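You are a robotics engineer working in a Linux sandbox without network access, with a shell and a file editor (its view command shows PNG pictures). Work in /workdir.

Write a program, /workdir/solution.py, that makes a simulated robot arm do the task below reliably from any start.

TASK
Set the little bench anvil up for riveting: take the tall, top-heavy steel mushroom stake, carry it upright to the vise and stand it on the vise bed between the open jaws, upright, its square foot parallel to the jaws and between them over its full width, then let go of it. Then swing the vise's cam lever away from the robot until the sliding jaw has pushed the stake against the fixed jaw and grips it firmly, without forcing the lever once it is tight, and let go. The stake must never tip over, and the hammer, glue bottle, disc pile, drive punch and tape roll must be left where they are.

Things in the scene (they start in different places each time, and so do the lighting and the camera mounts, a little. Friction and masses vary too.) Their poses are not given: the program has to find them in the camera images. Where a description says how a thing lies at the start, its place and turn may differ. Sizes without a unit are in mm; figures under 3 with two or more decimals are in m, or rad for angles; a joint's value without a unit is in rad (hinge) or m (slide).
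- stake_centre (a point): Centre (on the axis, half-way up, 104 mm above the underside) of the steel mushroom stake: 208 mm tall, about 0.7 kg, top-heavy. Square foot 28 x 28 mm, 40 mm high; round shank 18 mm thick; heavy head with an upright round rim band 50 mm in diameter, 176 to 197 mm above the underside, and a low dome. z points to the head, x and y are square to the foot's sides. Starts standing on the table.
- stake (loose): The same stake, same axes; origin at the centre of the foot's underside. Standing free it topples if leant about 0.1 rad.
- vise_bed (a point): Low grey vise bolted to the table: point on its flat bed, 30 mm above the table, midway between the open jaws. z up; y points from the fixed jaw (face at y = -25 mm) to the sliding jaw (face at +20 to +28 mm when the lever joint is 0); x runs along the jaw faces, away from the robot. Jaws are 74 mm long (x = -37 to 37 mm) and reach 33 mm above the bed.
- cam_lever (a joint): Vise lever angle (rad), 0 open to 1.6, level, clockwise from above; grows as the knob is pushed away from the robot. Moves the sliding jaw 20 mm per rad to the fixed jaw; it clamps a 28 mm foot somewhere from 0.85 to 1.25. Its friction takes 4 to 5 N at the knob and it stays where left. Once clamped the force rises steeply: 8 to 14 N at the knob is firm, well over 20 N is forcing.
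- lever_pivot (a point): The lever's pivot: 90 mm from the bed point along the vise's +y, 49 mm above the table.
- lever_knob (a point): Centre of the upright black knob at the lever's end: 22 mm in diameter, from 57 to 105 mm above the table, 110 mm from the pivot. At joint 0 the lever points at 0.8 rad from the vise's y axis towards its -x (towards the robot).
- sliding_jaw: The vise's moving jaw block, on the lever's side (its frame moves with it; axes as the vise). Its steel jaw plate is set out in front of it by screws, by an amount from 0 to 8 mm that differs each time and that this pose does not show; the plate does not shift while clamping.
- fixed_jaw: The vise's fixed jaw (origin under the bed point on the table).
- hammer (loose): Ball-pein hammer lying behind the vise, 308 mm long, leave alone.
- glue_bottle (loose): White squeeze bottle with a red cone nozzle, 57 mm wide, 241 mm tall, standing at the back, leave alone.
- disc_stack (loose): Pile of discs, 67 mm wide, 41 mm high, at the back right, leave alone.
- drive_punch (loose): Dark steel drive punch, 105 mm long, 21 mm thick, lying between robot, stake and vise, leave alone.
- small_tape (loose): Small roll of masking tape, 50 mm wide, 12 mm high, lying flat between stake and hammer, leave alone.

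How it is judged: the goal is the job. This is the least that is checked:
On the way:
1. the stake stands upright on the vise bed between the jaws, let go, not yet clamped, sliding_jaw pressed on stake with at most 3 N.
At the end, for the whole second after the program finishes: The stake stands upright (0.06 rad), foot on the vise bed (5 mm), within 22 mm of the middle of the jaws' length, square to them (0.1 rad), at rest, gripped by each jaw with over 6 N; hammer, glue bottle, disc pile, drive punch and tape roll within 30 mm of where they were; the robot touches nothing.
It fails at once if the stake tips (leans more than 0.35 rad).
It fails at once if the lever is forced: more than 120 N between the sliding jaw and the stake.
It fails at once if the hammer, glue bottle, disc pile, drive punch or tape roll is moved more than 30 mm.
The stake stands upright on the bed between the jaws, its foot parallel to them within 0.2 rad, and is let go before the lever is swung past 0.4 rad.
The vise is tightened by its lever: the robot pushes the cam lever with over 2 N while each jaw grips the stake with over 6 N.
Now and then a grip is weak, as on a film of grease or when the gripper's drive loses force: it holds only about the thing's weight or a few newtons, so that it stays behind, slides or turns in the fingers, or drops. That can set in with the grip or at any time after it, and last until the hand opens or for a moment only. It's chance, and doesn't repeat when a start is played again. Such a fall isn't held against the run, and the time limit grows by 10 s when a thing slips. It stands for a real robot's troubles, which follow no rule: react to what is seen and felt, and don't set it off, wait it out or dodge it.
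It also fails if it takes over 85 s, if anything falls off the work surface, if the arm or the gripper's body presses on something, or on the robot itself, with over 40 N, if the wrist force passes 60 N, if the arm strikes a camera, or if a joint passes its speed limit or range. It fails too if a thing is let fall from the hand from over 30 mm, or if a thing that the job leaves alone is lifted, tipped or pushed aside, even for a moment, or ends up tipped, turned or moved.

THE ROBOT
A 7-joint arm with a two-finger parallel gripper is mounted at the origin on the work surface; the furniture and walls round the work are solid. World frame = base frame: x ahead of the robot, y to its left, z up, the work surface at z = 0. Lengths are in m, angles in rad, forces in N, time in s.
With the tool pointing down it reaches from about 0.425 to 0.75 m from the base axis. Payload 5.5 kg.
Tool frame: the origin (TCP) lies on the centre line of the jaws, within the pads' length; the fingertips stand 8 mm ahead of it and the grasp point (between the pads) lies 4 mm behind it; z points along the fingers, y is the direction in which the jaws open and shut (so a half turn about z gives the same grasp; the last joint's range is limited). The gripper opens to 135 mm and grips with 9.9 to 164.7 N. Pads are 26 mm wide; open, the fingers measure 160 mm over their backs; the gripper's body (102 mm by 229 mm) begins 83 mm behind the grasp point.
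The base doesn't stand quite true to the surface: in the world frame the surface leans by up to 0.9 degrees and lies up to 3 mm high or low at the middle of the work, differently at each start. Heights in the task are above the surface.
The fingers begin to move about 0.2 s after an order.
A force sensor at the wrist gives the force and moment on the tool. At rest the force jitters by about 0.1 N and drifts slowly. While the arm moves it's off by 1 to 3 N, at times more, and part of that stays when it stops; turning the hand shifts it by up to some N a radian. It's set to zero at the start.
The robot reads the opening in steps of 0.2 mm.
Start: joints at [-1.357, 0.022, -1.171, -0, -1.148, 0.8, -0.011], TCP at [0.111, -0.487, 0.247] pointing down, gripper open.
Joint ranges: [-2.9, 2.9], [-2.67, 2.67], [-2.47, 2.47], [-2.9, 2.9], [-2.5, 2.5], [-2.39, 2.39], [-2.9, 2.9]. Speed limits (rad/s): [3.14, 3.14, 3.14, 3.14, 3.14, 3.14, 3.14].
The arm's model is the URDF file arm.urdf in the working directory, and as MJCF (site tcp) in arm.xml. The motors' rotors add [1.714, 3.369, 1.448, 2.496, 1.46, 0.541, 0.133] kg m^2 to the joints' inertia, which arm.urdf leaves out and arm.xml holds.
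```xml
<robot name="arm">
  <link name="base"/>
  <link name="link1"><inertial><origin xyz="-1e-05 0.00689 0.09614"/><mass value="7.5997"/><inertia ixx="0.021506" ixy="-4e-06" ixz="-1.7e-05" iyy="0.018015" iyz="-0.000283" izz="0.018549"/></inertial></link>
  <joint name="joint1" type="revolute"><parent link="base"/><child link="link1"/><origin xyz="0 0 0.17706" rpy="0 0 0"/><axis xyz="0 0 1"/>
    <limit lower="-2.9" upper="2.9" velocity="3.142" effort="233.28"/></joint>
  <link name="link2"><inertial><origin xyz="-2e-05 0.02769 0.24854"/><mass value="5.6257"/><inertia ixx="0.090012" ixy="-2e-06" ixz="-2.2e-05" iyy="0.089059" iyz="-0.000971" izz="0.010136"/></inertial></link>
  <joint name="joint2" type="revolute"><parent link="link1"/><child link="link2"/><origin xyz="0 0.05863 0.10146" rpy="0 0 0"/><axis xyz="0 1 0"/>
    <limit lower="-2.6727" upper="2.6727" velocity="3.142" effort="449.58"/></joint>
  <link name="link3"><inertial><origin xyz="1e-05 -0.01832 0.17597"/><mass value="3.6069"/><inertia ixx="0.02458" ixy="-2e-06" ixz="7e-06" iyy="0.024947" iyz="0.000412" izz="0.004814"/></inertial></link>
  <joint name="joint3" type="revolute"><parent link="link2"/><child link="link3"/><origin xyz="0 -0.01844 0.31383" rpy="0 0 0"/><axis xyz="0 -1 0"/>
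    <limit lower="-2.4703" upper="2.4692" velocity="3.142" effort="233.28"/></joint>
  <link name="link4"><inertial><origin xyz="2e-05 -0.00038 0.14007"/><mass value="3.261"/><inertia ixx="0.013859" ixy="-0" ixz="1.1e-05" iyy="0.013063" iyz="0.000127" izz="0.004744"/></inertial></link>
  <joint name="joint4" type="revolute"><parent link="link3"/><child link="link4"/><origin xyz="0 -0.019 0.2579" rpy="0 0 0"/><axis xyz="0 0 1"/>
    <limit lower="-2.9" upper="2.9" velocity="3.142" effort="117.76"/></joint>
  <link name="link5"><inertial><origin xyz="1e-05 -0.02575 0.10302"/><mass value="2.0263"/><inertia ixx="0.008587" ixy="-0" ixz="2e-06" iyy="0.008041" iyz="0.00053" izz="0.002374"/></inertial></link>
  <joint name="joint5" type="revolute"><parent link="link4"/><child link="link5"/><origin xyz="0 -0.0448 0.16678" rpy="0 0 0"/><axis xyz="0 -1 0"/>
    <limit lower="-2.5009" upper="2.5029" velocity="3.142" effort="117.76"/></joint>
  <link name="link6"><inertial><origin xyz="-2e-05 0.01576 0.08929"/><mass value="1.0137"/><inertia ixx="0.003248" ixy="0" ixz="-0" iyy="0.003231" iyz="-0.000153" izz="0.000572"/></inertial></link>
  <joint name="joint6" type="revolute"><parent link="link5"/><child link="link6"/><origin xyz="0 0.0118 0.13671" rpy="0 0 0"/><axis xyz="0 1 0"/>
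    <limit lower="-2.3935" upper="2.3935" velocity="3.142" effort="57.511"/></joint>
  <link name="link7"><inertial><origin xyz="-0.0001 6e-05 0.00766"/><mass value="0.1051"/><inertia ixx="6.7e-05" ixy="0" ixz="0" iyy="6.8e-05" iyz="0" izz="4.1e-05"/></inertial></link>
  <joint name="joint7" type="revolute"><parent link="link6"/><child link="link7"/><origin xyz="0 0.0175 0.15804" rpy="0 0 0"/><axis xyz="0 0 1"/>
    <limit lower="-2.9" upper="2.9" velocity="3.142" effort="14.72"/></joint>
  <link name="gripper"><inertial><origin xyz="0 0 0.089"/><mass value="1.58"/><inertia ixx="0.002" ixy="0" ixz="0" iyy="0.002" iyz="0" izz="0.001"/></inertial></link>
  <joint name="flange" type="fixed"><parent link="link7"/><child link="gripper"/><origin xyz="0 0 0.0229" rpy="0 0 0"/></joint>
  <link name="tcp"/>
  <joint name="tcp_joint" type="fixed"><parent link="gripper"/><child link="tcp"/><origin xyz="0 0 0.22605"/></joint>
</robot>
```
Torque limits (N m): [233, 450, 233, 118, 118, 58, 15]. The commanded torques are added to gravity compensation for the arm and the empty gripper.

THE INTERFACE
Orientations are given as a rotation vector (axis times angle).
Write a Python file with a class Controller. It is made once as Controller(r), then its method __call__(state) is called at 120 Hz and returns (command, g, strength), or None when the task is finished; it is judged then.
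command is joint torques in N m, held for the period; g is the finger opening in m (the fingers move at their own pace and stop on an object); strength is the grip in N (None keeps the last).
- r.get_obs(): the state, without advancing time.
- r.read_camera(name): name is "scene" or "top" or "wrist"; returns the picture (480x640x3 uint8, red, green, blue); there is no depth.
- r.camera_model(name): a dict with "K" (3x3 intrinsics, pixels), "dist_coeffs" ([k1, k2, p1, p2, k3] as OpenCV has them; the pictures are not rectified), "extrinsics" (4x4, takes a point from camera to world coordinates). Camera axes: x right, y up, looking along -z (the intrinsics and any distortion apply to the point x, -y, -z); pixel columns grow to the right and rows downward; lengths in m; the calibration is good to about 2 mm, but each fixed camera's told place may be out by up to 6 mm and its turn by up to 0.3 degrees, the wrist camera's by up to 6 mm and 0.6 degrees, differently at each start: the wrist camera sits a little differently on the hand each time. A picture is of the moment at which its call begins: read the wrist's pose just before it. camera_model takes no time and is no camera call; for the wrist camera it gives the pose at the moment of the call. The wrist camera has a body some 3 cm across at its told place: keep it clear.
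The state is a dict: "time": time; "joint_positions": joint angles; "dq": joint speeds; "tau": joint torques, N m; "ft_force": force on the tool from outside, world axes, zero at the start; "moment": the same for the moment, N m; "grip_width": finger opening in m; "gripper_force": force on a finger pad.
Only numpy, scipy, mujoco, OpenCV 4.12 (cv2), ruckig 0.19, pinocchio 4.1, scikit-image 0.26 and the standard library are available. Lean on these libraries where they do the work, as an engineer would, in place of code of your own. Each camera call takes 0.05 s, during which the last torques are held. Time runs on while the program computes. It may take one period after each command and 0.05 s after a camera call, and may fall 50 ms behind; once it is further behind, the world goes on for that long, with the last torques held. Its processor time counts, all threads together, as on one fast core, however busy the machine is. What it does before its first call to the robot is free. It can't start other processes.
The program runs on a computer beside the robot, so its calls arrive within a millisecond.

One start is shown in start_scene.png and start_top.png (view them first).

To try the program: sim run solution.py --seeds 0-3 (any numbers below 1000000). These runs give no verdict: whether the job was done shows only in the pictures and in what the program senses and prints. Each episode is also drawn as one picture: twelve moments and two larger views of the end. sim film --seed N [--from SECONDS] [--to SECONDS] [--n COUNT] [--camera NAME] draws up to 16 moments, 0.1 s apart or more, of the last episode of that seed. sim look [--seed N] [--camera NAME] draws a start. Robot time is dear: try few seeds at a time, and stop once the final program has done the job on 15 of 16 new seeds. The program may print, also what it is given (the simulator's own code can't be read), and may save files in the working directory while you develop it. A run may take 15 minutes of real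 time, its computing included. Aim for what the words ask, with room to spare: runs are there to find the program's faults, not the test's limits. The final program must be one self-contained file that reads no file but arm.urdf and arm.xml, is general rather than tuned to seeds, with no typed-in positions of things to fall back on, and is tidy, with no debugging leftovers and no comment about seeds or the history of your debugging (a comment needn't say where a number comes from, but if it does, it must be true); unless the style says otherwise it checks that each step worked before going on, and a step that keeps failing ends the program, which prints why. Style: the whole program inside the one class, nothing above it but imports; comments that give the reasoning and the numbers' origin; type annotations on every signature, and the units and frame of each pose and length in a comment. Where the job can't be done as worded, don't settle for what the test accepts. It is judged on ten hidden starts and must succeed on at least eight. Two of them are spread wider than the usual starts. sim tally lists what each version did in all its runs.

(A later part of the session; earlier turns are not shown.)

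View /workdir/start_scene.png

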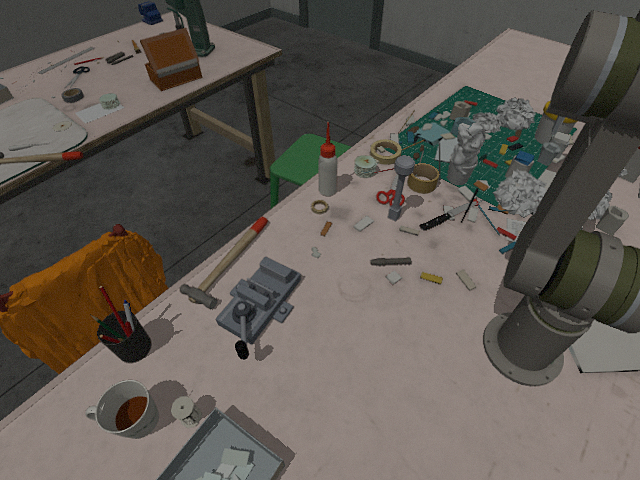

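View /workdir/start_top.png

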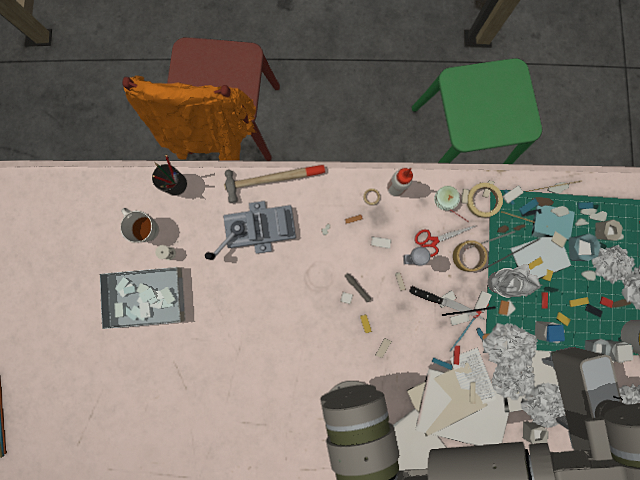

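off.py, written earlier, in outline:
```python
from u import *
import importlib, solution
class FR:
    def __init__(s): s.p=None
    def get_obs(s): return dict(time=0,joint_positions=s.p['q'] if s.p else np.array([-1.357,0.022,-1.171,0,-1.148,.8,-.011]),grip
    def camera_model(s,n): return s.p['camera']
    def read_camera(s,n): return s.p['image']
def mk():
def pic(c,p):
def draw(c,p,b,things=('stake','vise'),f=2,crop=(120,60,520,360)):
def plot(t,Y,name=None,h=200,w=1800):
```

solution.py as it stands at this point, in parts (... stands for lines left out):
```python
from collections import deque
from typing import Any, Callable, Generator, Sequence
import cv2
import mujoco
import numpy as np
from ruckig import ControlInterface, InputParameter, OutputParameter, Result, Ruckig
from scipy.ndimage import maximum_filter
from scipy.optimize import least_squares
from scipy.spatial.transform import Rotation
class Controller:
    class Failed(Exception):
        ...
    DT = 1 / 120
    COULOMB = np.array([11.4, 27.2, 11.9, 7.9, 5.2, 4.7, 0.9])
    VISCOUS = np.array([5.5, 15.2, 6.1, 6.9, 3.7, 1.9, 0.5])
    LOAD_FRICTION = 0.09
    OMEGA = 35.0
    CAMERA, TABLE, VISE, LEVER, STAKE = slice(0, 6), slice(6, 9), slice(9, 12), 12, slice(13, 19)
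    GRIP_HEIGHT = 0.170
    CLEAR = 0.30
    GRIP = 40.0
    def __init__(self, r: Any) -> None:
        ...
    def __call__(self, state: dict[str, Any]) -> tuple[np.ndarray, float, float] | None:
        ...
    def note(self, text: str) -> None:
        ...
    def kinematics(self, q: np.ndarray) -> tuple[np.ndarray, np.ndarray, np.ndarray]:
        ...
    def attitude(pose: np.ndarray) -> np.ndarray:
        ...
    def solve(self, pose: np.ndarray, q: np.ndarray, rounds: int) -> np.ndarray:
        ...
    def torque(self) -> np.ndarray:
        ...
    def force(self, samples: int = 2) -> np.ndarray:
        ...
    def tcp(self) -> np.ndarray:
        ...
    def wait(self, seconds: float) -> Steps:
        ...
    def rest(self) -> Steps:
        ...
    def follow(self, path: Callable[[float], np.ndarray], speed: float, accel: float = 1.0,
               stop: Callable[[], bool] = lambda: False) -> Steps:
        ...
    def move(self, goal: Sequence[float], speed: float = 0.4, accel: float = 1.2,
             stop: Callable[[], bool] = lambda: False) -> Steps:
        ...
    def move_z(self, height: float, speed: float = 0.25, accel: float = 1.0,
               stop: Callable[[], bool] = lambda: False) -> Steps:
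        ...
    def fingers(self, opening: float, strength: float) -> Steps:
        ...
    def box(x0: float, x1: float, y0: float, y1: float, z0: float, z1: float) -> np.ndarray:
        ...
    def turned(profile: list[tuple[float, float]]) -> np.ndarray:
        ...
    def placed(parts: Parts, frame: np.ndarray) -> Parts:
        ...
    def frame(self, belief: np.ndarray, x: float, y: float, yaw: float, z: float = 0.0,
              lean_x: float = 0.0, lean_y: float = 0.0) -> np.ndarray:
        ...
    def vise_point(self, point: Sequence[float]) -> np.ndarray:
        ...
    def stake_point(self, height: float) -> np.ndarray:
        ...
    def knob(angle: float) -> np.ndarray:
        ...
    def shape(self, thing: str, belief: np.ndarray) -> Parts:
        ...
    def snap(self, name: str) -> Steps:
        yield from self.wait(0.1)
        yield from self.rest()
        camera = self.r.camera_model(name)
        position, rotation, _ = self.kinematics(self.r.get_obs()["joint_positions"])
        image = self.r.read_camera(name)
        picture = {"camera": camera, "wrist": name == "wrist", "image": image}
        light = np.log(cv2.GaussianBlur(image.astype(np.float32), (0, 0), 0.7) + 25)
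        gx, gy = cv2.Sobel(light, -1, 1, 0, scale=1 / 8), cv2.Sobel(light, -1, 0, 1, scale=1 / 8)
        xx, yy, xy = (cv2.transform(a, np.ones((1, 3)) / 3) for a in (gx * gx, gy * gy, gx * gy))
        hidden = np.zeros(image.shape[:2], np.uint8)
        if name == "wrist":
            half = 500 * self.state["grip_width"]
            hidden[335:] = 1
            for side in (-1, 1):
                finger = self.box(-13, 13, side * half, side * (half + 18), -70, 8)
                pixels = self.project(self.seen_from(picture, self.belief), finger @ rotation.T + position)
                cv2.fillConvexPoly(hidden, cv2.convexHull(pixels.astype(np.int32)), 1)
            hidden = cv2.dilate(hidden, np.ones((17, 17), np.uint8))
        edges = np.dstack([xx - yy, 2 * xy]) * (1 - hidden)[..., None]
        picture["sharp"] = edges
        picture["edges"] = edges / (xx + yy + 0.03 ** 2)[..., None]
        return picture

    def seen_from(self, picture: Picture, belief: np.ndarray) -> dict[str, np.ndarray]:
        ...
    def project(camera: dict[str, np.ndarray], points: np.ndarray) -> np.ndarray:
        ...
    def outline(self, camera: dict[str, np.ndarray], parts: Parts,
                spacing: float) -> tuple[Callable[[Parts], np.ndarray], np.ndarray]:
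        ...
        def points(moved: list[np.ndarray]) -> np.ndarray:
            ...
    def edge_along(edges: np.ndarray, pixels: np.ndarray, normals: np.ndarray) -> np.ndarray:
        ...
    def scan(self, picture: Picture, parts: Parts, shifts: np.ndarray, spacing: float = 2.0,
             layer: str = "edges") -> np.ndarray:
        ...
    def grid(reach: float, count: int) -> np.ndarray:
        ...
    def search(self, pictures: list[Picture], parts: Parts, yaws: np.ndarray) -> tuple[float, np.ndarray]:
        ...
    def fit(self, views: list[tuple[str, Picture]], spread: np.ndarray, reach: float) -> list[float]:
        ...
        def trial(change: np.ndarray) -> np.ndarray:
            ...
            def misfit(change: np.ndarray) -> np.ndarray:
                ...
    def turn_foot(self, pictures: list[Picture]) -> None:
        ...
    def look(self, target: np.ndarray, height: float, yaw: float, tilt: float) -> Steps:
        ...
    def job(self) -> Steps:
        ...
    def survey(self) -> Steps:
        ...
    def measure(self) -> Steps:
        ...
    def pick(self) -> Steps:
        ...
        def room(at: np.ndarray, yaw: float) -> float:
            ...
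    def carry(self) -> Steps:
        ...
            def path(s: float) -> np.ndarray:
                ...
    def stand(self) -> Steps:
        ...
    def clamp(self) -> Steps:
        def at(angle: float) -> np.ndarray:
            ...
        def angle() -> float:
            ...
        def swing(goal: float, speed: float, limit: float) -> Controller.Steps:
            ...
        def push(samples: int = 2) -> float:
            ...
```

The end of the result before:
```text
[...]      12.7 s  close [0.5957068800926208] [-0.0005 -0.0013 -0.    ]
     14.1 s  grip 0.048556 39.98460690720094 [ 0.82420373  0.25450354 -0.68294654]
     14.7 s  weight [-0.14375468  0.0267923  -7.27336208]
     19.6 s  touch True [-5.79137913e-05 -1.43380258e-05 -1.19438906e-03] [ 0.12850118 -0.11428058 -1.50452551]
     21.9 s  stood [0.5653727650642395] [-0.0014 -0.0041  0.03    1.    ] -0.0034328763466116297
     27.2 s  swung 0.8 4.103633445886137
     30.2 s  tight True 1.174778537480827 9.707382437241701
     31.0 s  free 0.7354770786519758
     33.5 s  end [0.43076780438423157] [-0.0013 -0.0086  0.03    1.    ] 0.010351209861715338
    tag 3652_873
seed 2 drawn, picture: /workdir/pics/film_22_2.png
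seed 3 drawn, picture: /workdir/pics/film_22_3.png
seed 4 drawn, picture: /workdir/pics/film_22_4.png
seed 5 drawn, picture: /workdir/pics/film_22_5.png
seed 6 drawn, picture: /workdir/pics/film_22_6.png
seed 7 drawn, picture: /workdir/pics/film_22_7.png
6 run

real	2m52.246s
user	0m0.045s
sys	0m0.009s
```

```bash
cd /workdir; sim film --seed 4 --from 26.4 --to 27.3 --n 4 --camera wrist; python -c "
from off import *
import glob
c=mk(); ims=[]
for f in sorted(glob.glob('d/r*.pkl')):
  P,L,b=pickle.load(open(f,'rb')); b0=P[7]['after']
  ims+=[draw(c,p,b0,crop=(170,50,490,350),f=3)[:] for p in P[3:5]]
save('a.png',grid(ims[:4],2))
"
```

View /workdir/a.png

```text
picture: /workdir/pics/part_0_4.png
```

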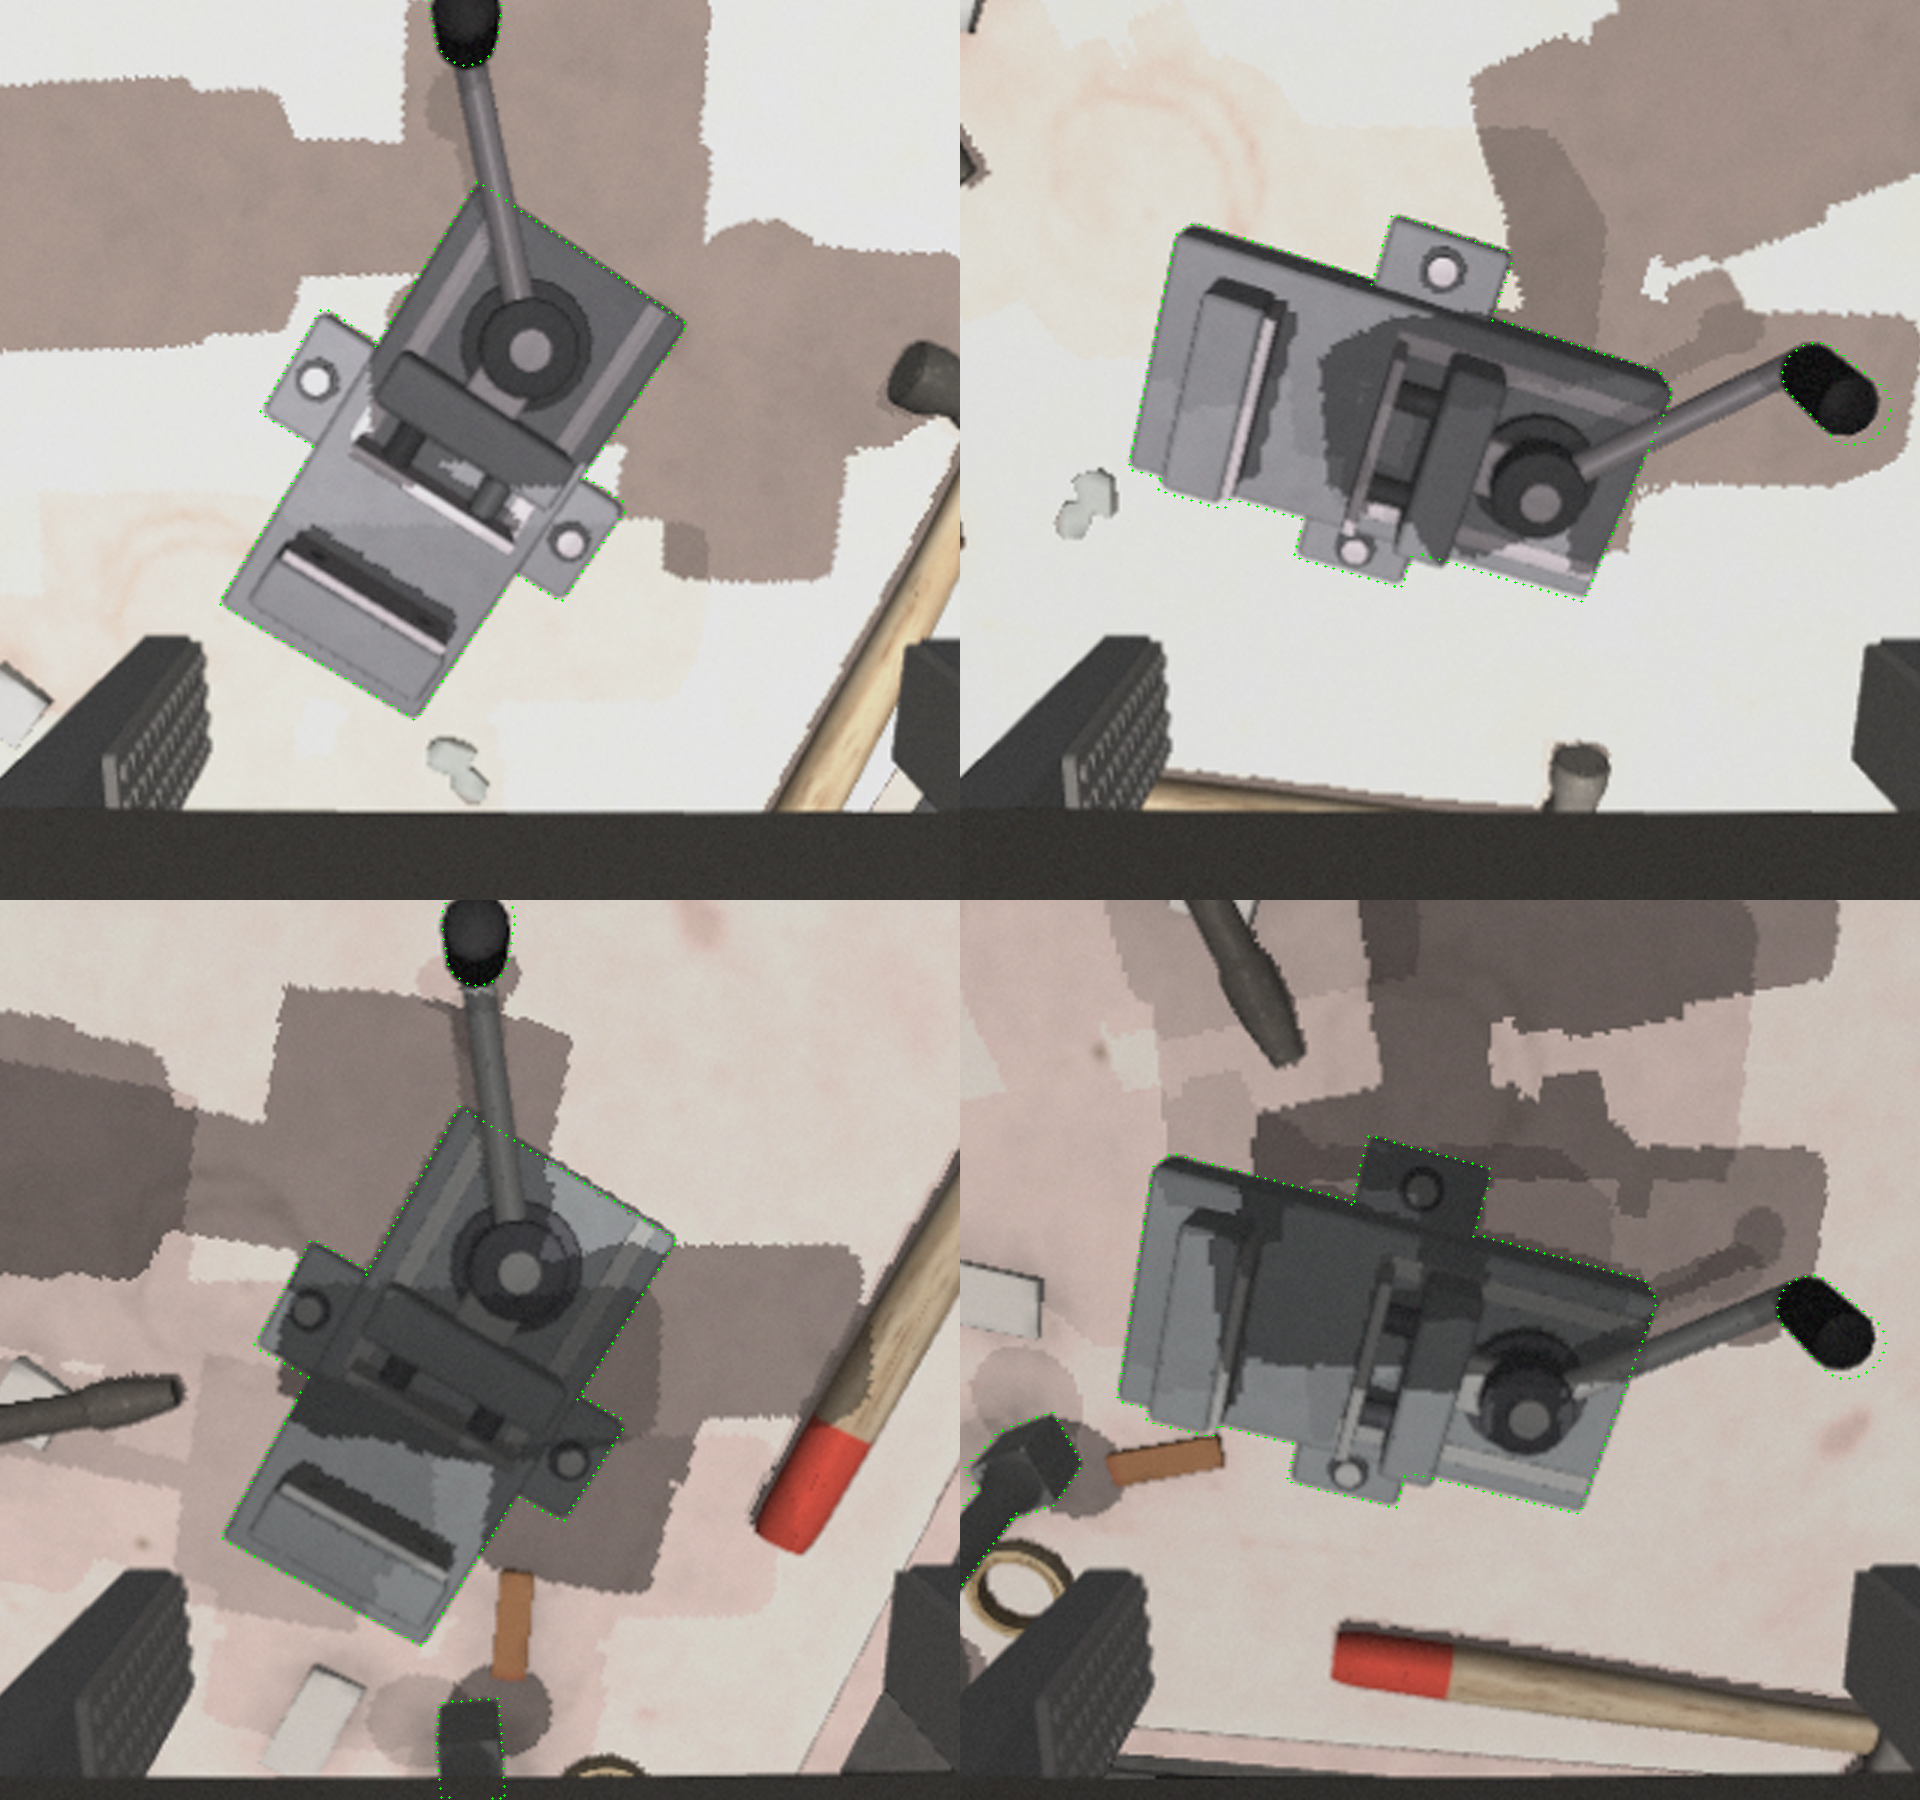

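View /workdir/pics/part_0_4.png

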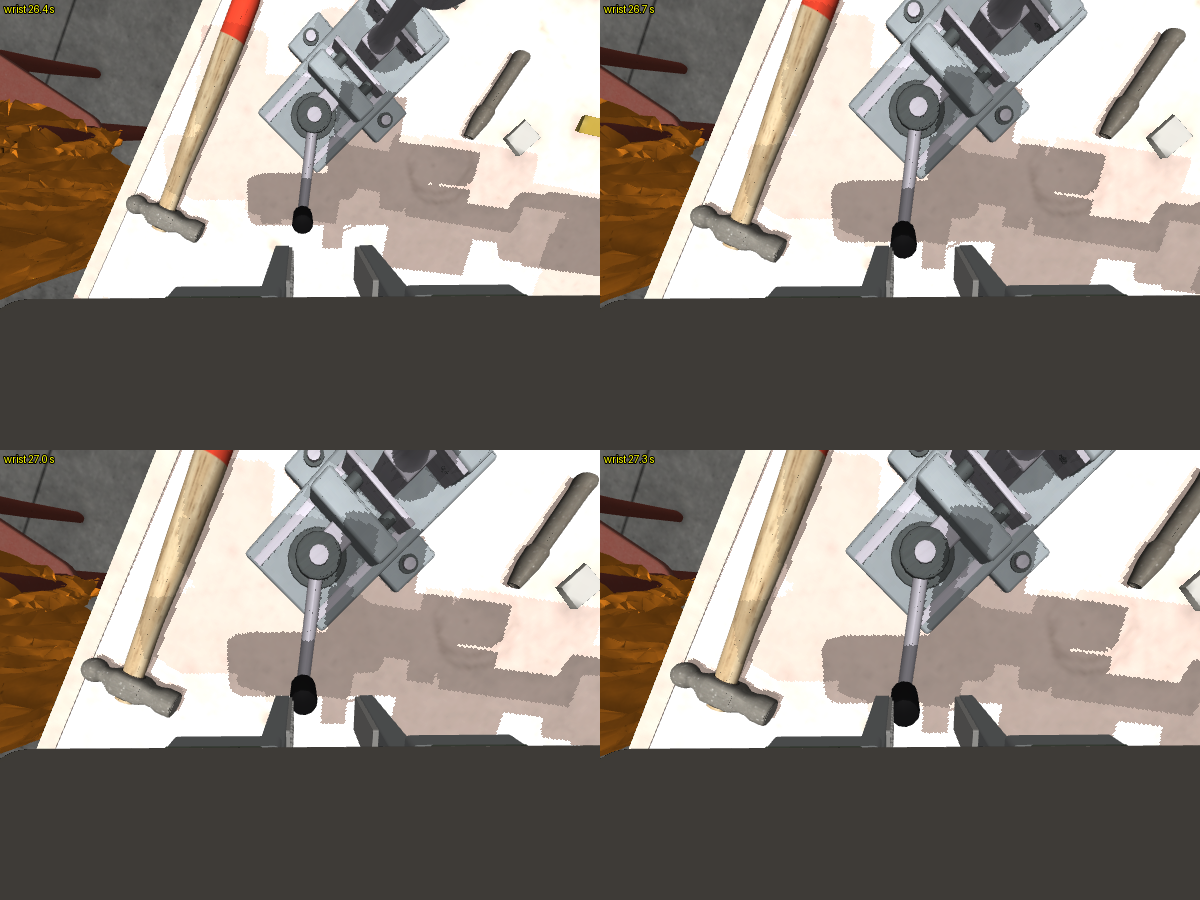

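```bash
cd /workdir; python - <<'E'
s=open('solution.py').read()
s=s.replace('''        light = np.log(cv2.GaussianBlur(image.astype(np.float32), (0, 0), 0.7) + 25)
        gx, gy = cv2.Sobel(light, -1, 1, 0, scale=1 / 8), cv2.Sobel(light, -1, 0, 1, scale=1 / 8)
''','''        light = cv2.GaussianBlur(image.astype(np.float32), (0, 0), 0.7)
        level = 8 * (cv2.blur(light, (13, 13)) + 25)
        gx, gy = cv2.Sobel(light, -1, 1, 0) / level, cv2.Sobel(light, -1, 0, 1) / level
''')
open('solution.py','w').write(s)
E
cat > dims.py <<'E'
from off import *
import glob,sys
from solution import Controller as C
names='bw by0 by1 bev ew ey0 ey1 eh jw jy0 capz capr cone_z col_r col_z d1r d1z d2r'.split()
d0=np.array([49,-70,130,1.5,76,5,55,12,39,-51,66,7.5,158,13,50,21,203,8.])
def bbox(x0,x1,y0,y1,z0,z1,b): return np.vstack([C.box(x0,x1,y0,y1,z0,z1-b),C.box(x0+b,x1-b,y0+b,y1-b,z1,z1)])
class D(C):
    def shape(s,thing,B):
        bw,by0,by1,bev,ew,ey0,ey1,eh,jw,jy0,capz,capr,cz,cr,czz,d1r,d1z,d2r=B[19:]
        if thing=='stake':
            return s.placed([s.box(-14,14,-14,14,0,40),s.turned([(cr,40),(9,czz)]),s.turned([(9,40),(9,170)]),s.turned([(9,cz),(25,176),(25,197),(d1r,d1z),(d2r,208)])],s.frame(B,*B[s.STAKE]))
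        p={'vise':[bbox(-bw,bw,by0,by1,0,30,bev),bbox(-ew,ew,ey0,ey1,0,eh,bev),bbox(-jw,jw,jy0,-25,30,63,bev),s.knob_part+s.knob(B[12])],
           'plate':[s.box(-37,37,-29,-25,63,63)],'cap':[s.turned([(capr,capz)])+[0,.09,0]]}[thing]
        return s.placed(p,s.frame(B,*B[s.VISE]))
print(names)
for f in sorted(glob.glob('d/r*.pkl')):
    P,L,b=pickle.load(open(f,'rb')); c=D(FR()); c.belief=np.r_[P[7]['after'],d0]
    pp=[pic(c,p) for p in P[2:9]]
    V=[('stake',pp[i]) for i in (0,4,5,6)]+[(t,pp[i]) for i in (1,2,3) for t in ('vise','plate','cap')]
    c.belief[:9]=0;  c.belief[:9]=P[7]['after'][:9]*.5
    sp=np.r_[[.004]*3,[.007]*3,.003,.01,.01,.02,.02,.1,.1,.02,.02,.3,0,0,0,np.full(18,3.)]
    c.fit(V,sp,.003); sc=c.fit(V,sp,.0005)
    print(f,np.round(sc,2)); print(c.belief[:16]); print(c.belief[19:].round(1))
    # touch height check
    k=np.where(L[:,16]>20)[0]; print('dz touch',L[k[-1],8]-L[k[0]+5,8],'model',c.vise_point([0,0,.03])[2]-c.stake_point(0)[2])
save('a.png',grid([draw(c,p,c.belief,('vise','plate','cap','stake'),crop=(170,50,490,350),f=3)[:] for p in P[2:6]],2))
E
python dims.py
```

```text
['bw', 'by0', 'by1', 'bev', 'ew', 'ey0', 'ey1', 'eh', 'jw', 'jy0', 'capz', 'capr', 'cone_z', 'col_r', 'col_z', 'd1r', 'd1z', 'd2r']
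d/r3507_754.pkl [0.83 0.9  0.85 0.87 0.85 0.9  0.96 0.81 0.87 0.95 0.74 0.91 0.96]
[-0.003  -0.0048  0.0046 -0.0012 -0.001   0.0057 -0.0004 -0.0004  0.0132  0.4581  0.1823 -0.1279  0.0036  0.4135 -0.0843 -0.0822]
[ 50.4 -73.1 133.2   3.   78.1   4.5  55.6  11.5  39.9 -53.2  64.2   7.6 158.   13.6  50.   20.8 202.9   8. ]
dz touch 0.03336047851676427 model 0.03349333903788857
d/r3652_873.pkl [0.74 0.85 0.81 0.84 0.81 0.84 0.94 0.79 0.65 0.94 0.73 0.89 0.92]
[ 0.0005  0.001   0.0027  0.0014  0.0014 -0.0011  0.0015  0.0074  0.0125  0.4875  0.0617 -0.1602  0.1195  0.5641 -0.0604  0.4748]
[ 49.3 -71.6 132.2  -0.9  77.    5.8  54.6  10.8  38.5 -52.   66.3   7.7 158.   13.9  50.   21.7 202.6   8. ]
dz touch 0.030871588575963088 model 0.03095821252530174
d/r3910_964.pkl [0.81 0.81 0.79 0.8  0.83 0.87 0.88 0.8  0.85 0.92 0.77 0.89 0.93]
[ 0.0026  0.0028  0.0023  0.0005 -0.002  -0.002   0.0003 -0.0119  0.001   0.4199  0.153   0.2695  0.081   0.5478 -0.1261 -0.572 ]
[ 50.2 -73.  132.8   2.6  77.7   4.7  55.   12.5  40.1 -53.   64.6   7.7 158.   13.4  50.   21.  202.8   8. ]
dz touch 0.031456396300294925 model 0.031802026849632105
```

```bash
cd /workdir; cat > t2.py <<'E'
from off import *
import time
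c=mk(); ims=[]
T=c.turned
shapes={'disc':([T([(33.5,0),(33.5,41)])],[0]),'tape':([T([(25,0),(25,12)])],[0]),'punch':([c.box(-52,52,-9,9,6,15)],np.arange(0,np.pi,.13))}
for k in range(14):
    d=pickle.load(open(f'd/p{k}.pkl','rb'))
    pp=[pic(c,dict(name=n,camera=d[n][0],image=d[n][1],q=d['obs']['joint_positions'],w=.135)) for n in ('top','scene')]
    im=d['top'][1].copy(); out=[]
    for n,(parts,yaws) in shapes.items():
        t=time.time(); sc,x=c.search(pp,parts,np.array(yaws)); out.append((n,round(float(sc),2),x.round(3).tolist(),round(time.time()-t,1)))
        Pt=c.placed(parts,c.frame(c.belief,*x)); f,_=c.outline(d['top'][0],Pt,2)
        for u in c.project(d['top'][0],f(Pt)).round().astype(int): im[u[1],u[0]]=(0,0,255)
    print(k,out); ims.append(cv2.resize(im[140:370,130:530],None,fx=1.2,fy=1.2))
save('a.png',grid(ims,4))
P,L=pickle.load(open('d/c0.pkl','rb')); cam=dict(P[8][1]); p,R,_=c.kinematics(P[8][2]['joint_positions'])
for u,v in [(690,519),(802,620),(672,610)]:
    d=R.T@ray(cam,[[u/2.4+180,v/2.4+60]])[0]; o=R.T@(cam['extrinsics'][:3,3]-p)+[0,0,0]; o[1]+=.0026; print(o+d*(.0675-o[1])/d[1])
E
OMP_NUM_THREADS=1 python t2.py
```

View /workdir/a.png

```text
0 [('disc', 0.6, [0.616, -0.381, 0.0], 0.1), ('tape', 0.72, [0.562, -0.032, 0.0], 0.1), ('punch', 0.86, [0.39, -0.039, 1.01], 1.3)]
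1 [('disc', 0.6, [0.452, -0.334, 0.0], 0.1), ('tape', 0.82, [0.565, -0.005, 0.0], 0.1), ('punch', 0.89, [0.392, -0.032, 0.52], 1.3)]
2 [('disc', 0.61, [0.621, -0.397, 0.0], 0.1), ('tape', 0.92, [0.632, -0.016, 0.0], 0.1), ('punch', 0.85, [0.336, -0.218, 1.2], 1.3)]
3 [('disc', 0.61, [0.617, -0.388, 0.0], 0.1), ('tape', 0.91, [0.616, -0.031, 0.0], 0.1), ('punch', 0.87, [0.362, -0.007, 0.85], 1.2)]
4 [('disc', 0.6, [0.614, -0.395, 0.0], 0.1), ('tape', 0.88, [0.541, -0.092, 0.0], 0.1), ('punch', 0.87, [0.386, 0.0, 1.59], 1.1)]
5 [('disc', 0.6, [0.455, -0.326, 0.0], 0.1), ('tape', 0.62, [0.641, -0.07, 0.0], 0.1), ('punch', 0.87, [0.371, -0.055, 0.81], 1.2)]
6 [('disc', 0.63, [0.623, -0.396, 0.0], 0.1), ('tape', 0.84, [0.62, -0.023, 0.0], 0.1), ('punch', 0.87, [0.383, -0.023, 0.55], 1.1)]
7 [('disc', 0.62, [0.617, -0.388, 0.0], 0.1), ('tape', 0.83, [0.636, -0.07, 0.0], 0.1), ('punch', 0.86, [0.333, -0.214, 1.2], 1.3)]
8 [('disc', 0.65, [0.621, -0.399, 0.0], 0.1), ('tape', 0.87, [0.561, -0.068, 0.0], 0.1), ('punch', 0.88, [0.392, 0.012, 0.85], 1.3)]
9 [('disc', 0.61, [0.622, -0.387, 0.0], 0.1), ('tape', 0.76, [0.584, -0.025, 0.0], 0.1), ('punch', 0.87, [0.337, -0.215, 1.2], 1.2)]
10 [('disc', 0.58, [0.617, -0.389, 0.0], 0.0), ('tape', 0.87, [0.452, 0.076, 0.0], 0.0), ('punch', 0.87, [0.411, -0.042, 0.75], 0.9)]
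11 [('disc', 0.61, [0.613, -0.394, 0.0], 0.1), ('tape', 0.65, [0.573, -0.024, 0.0], 0.1), ('punch', 0.89, [0.33, -0.218, 1.2], 1.2)]
12 [('disc', 0.59, [0.677, -0.268, 0.0], 0.1), ('tape', 0.79, [0.626, -0.071, 0.0], 0.0), ('punch', 0.88, [0.336, -0.217, 1.2], 1.1)]
13 [('disc', 0.6, [0.62, -0.391, 0.0], 0.1), ('tape', 0.86, [0.624, -0.08, 0.0], 0.1), ('punch', 0.86, [0.395, -0.04, 1.49], 1.2)]
[0.0115 0.0675 0.0006]
[ 0.0118  0.0675 -0.0509]
[-0.014   0.0675  0.0049]
```

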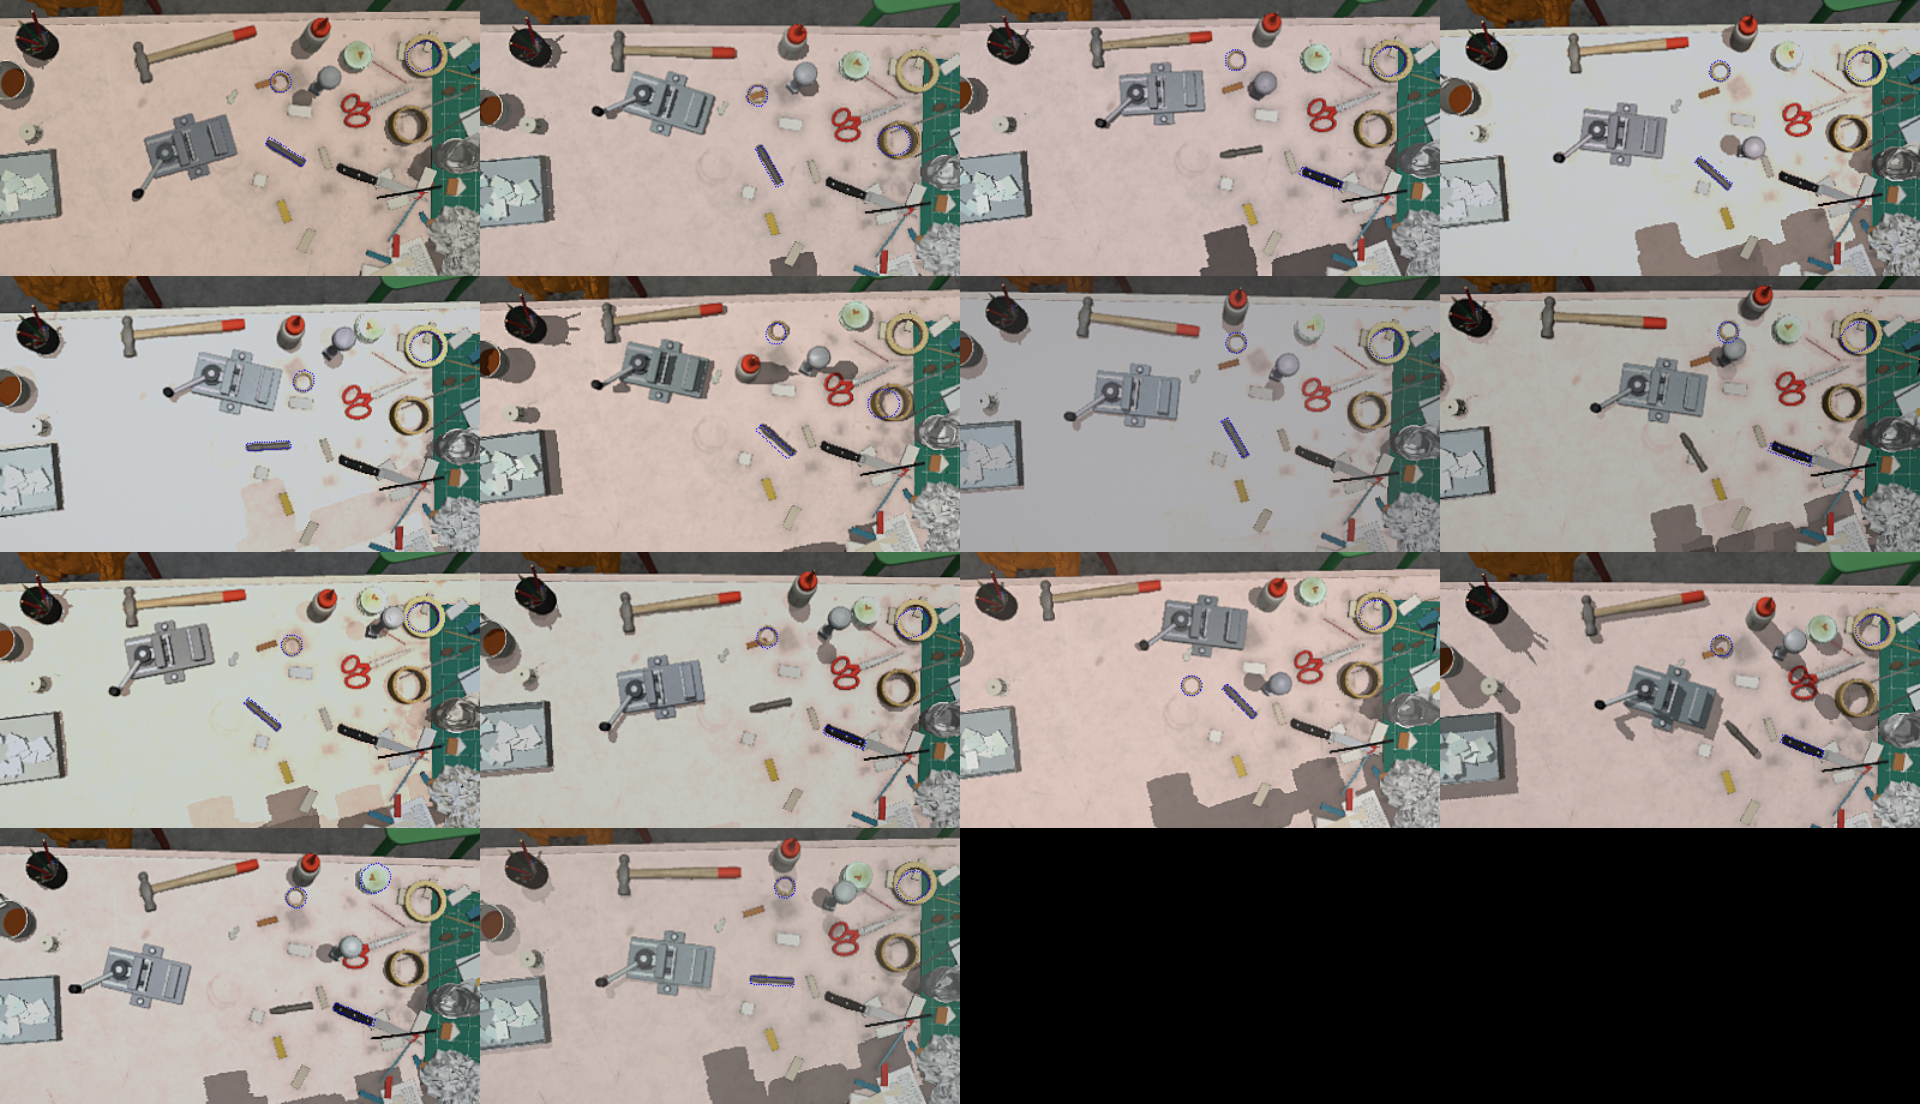

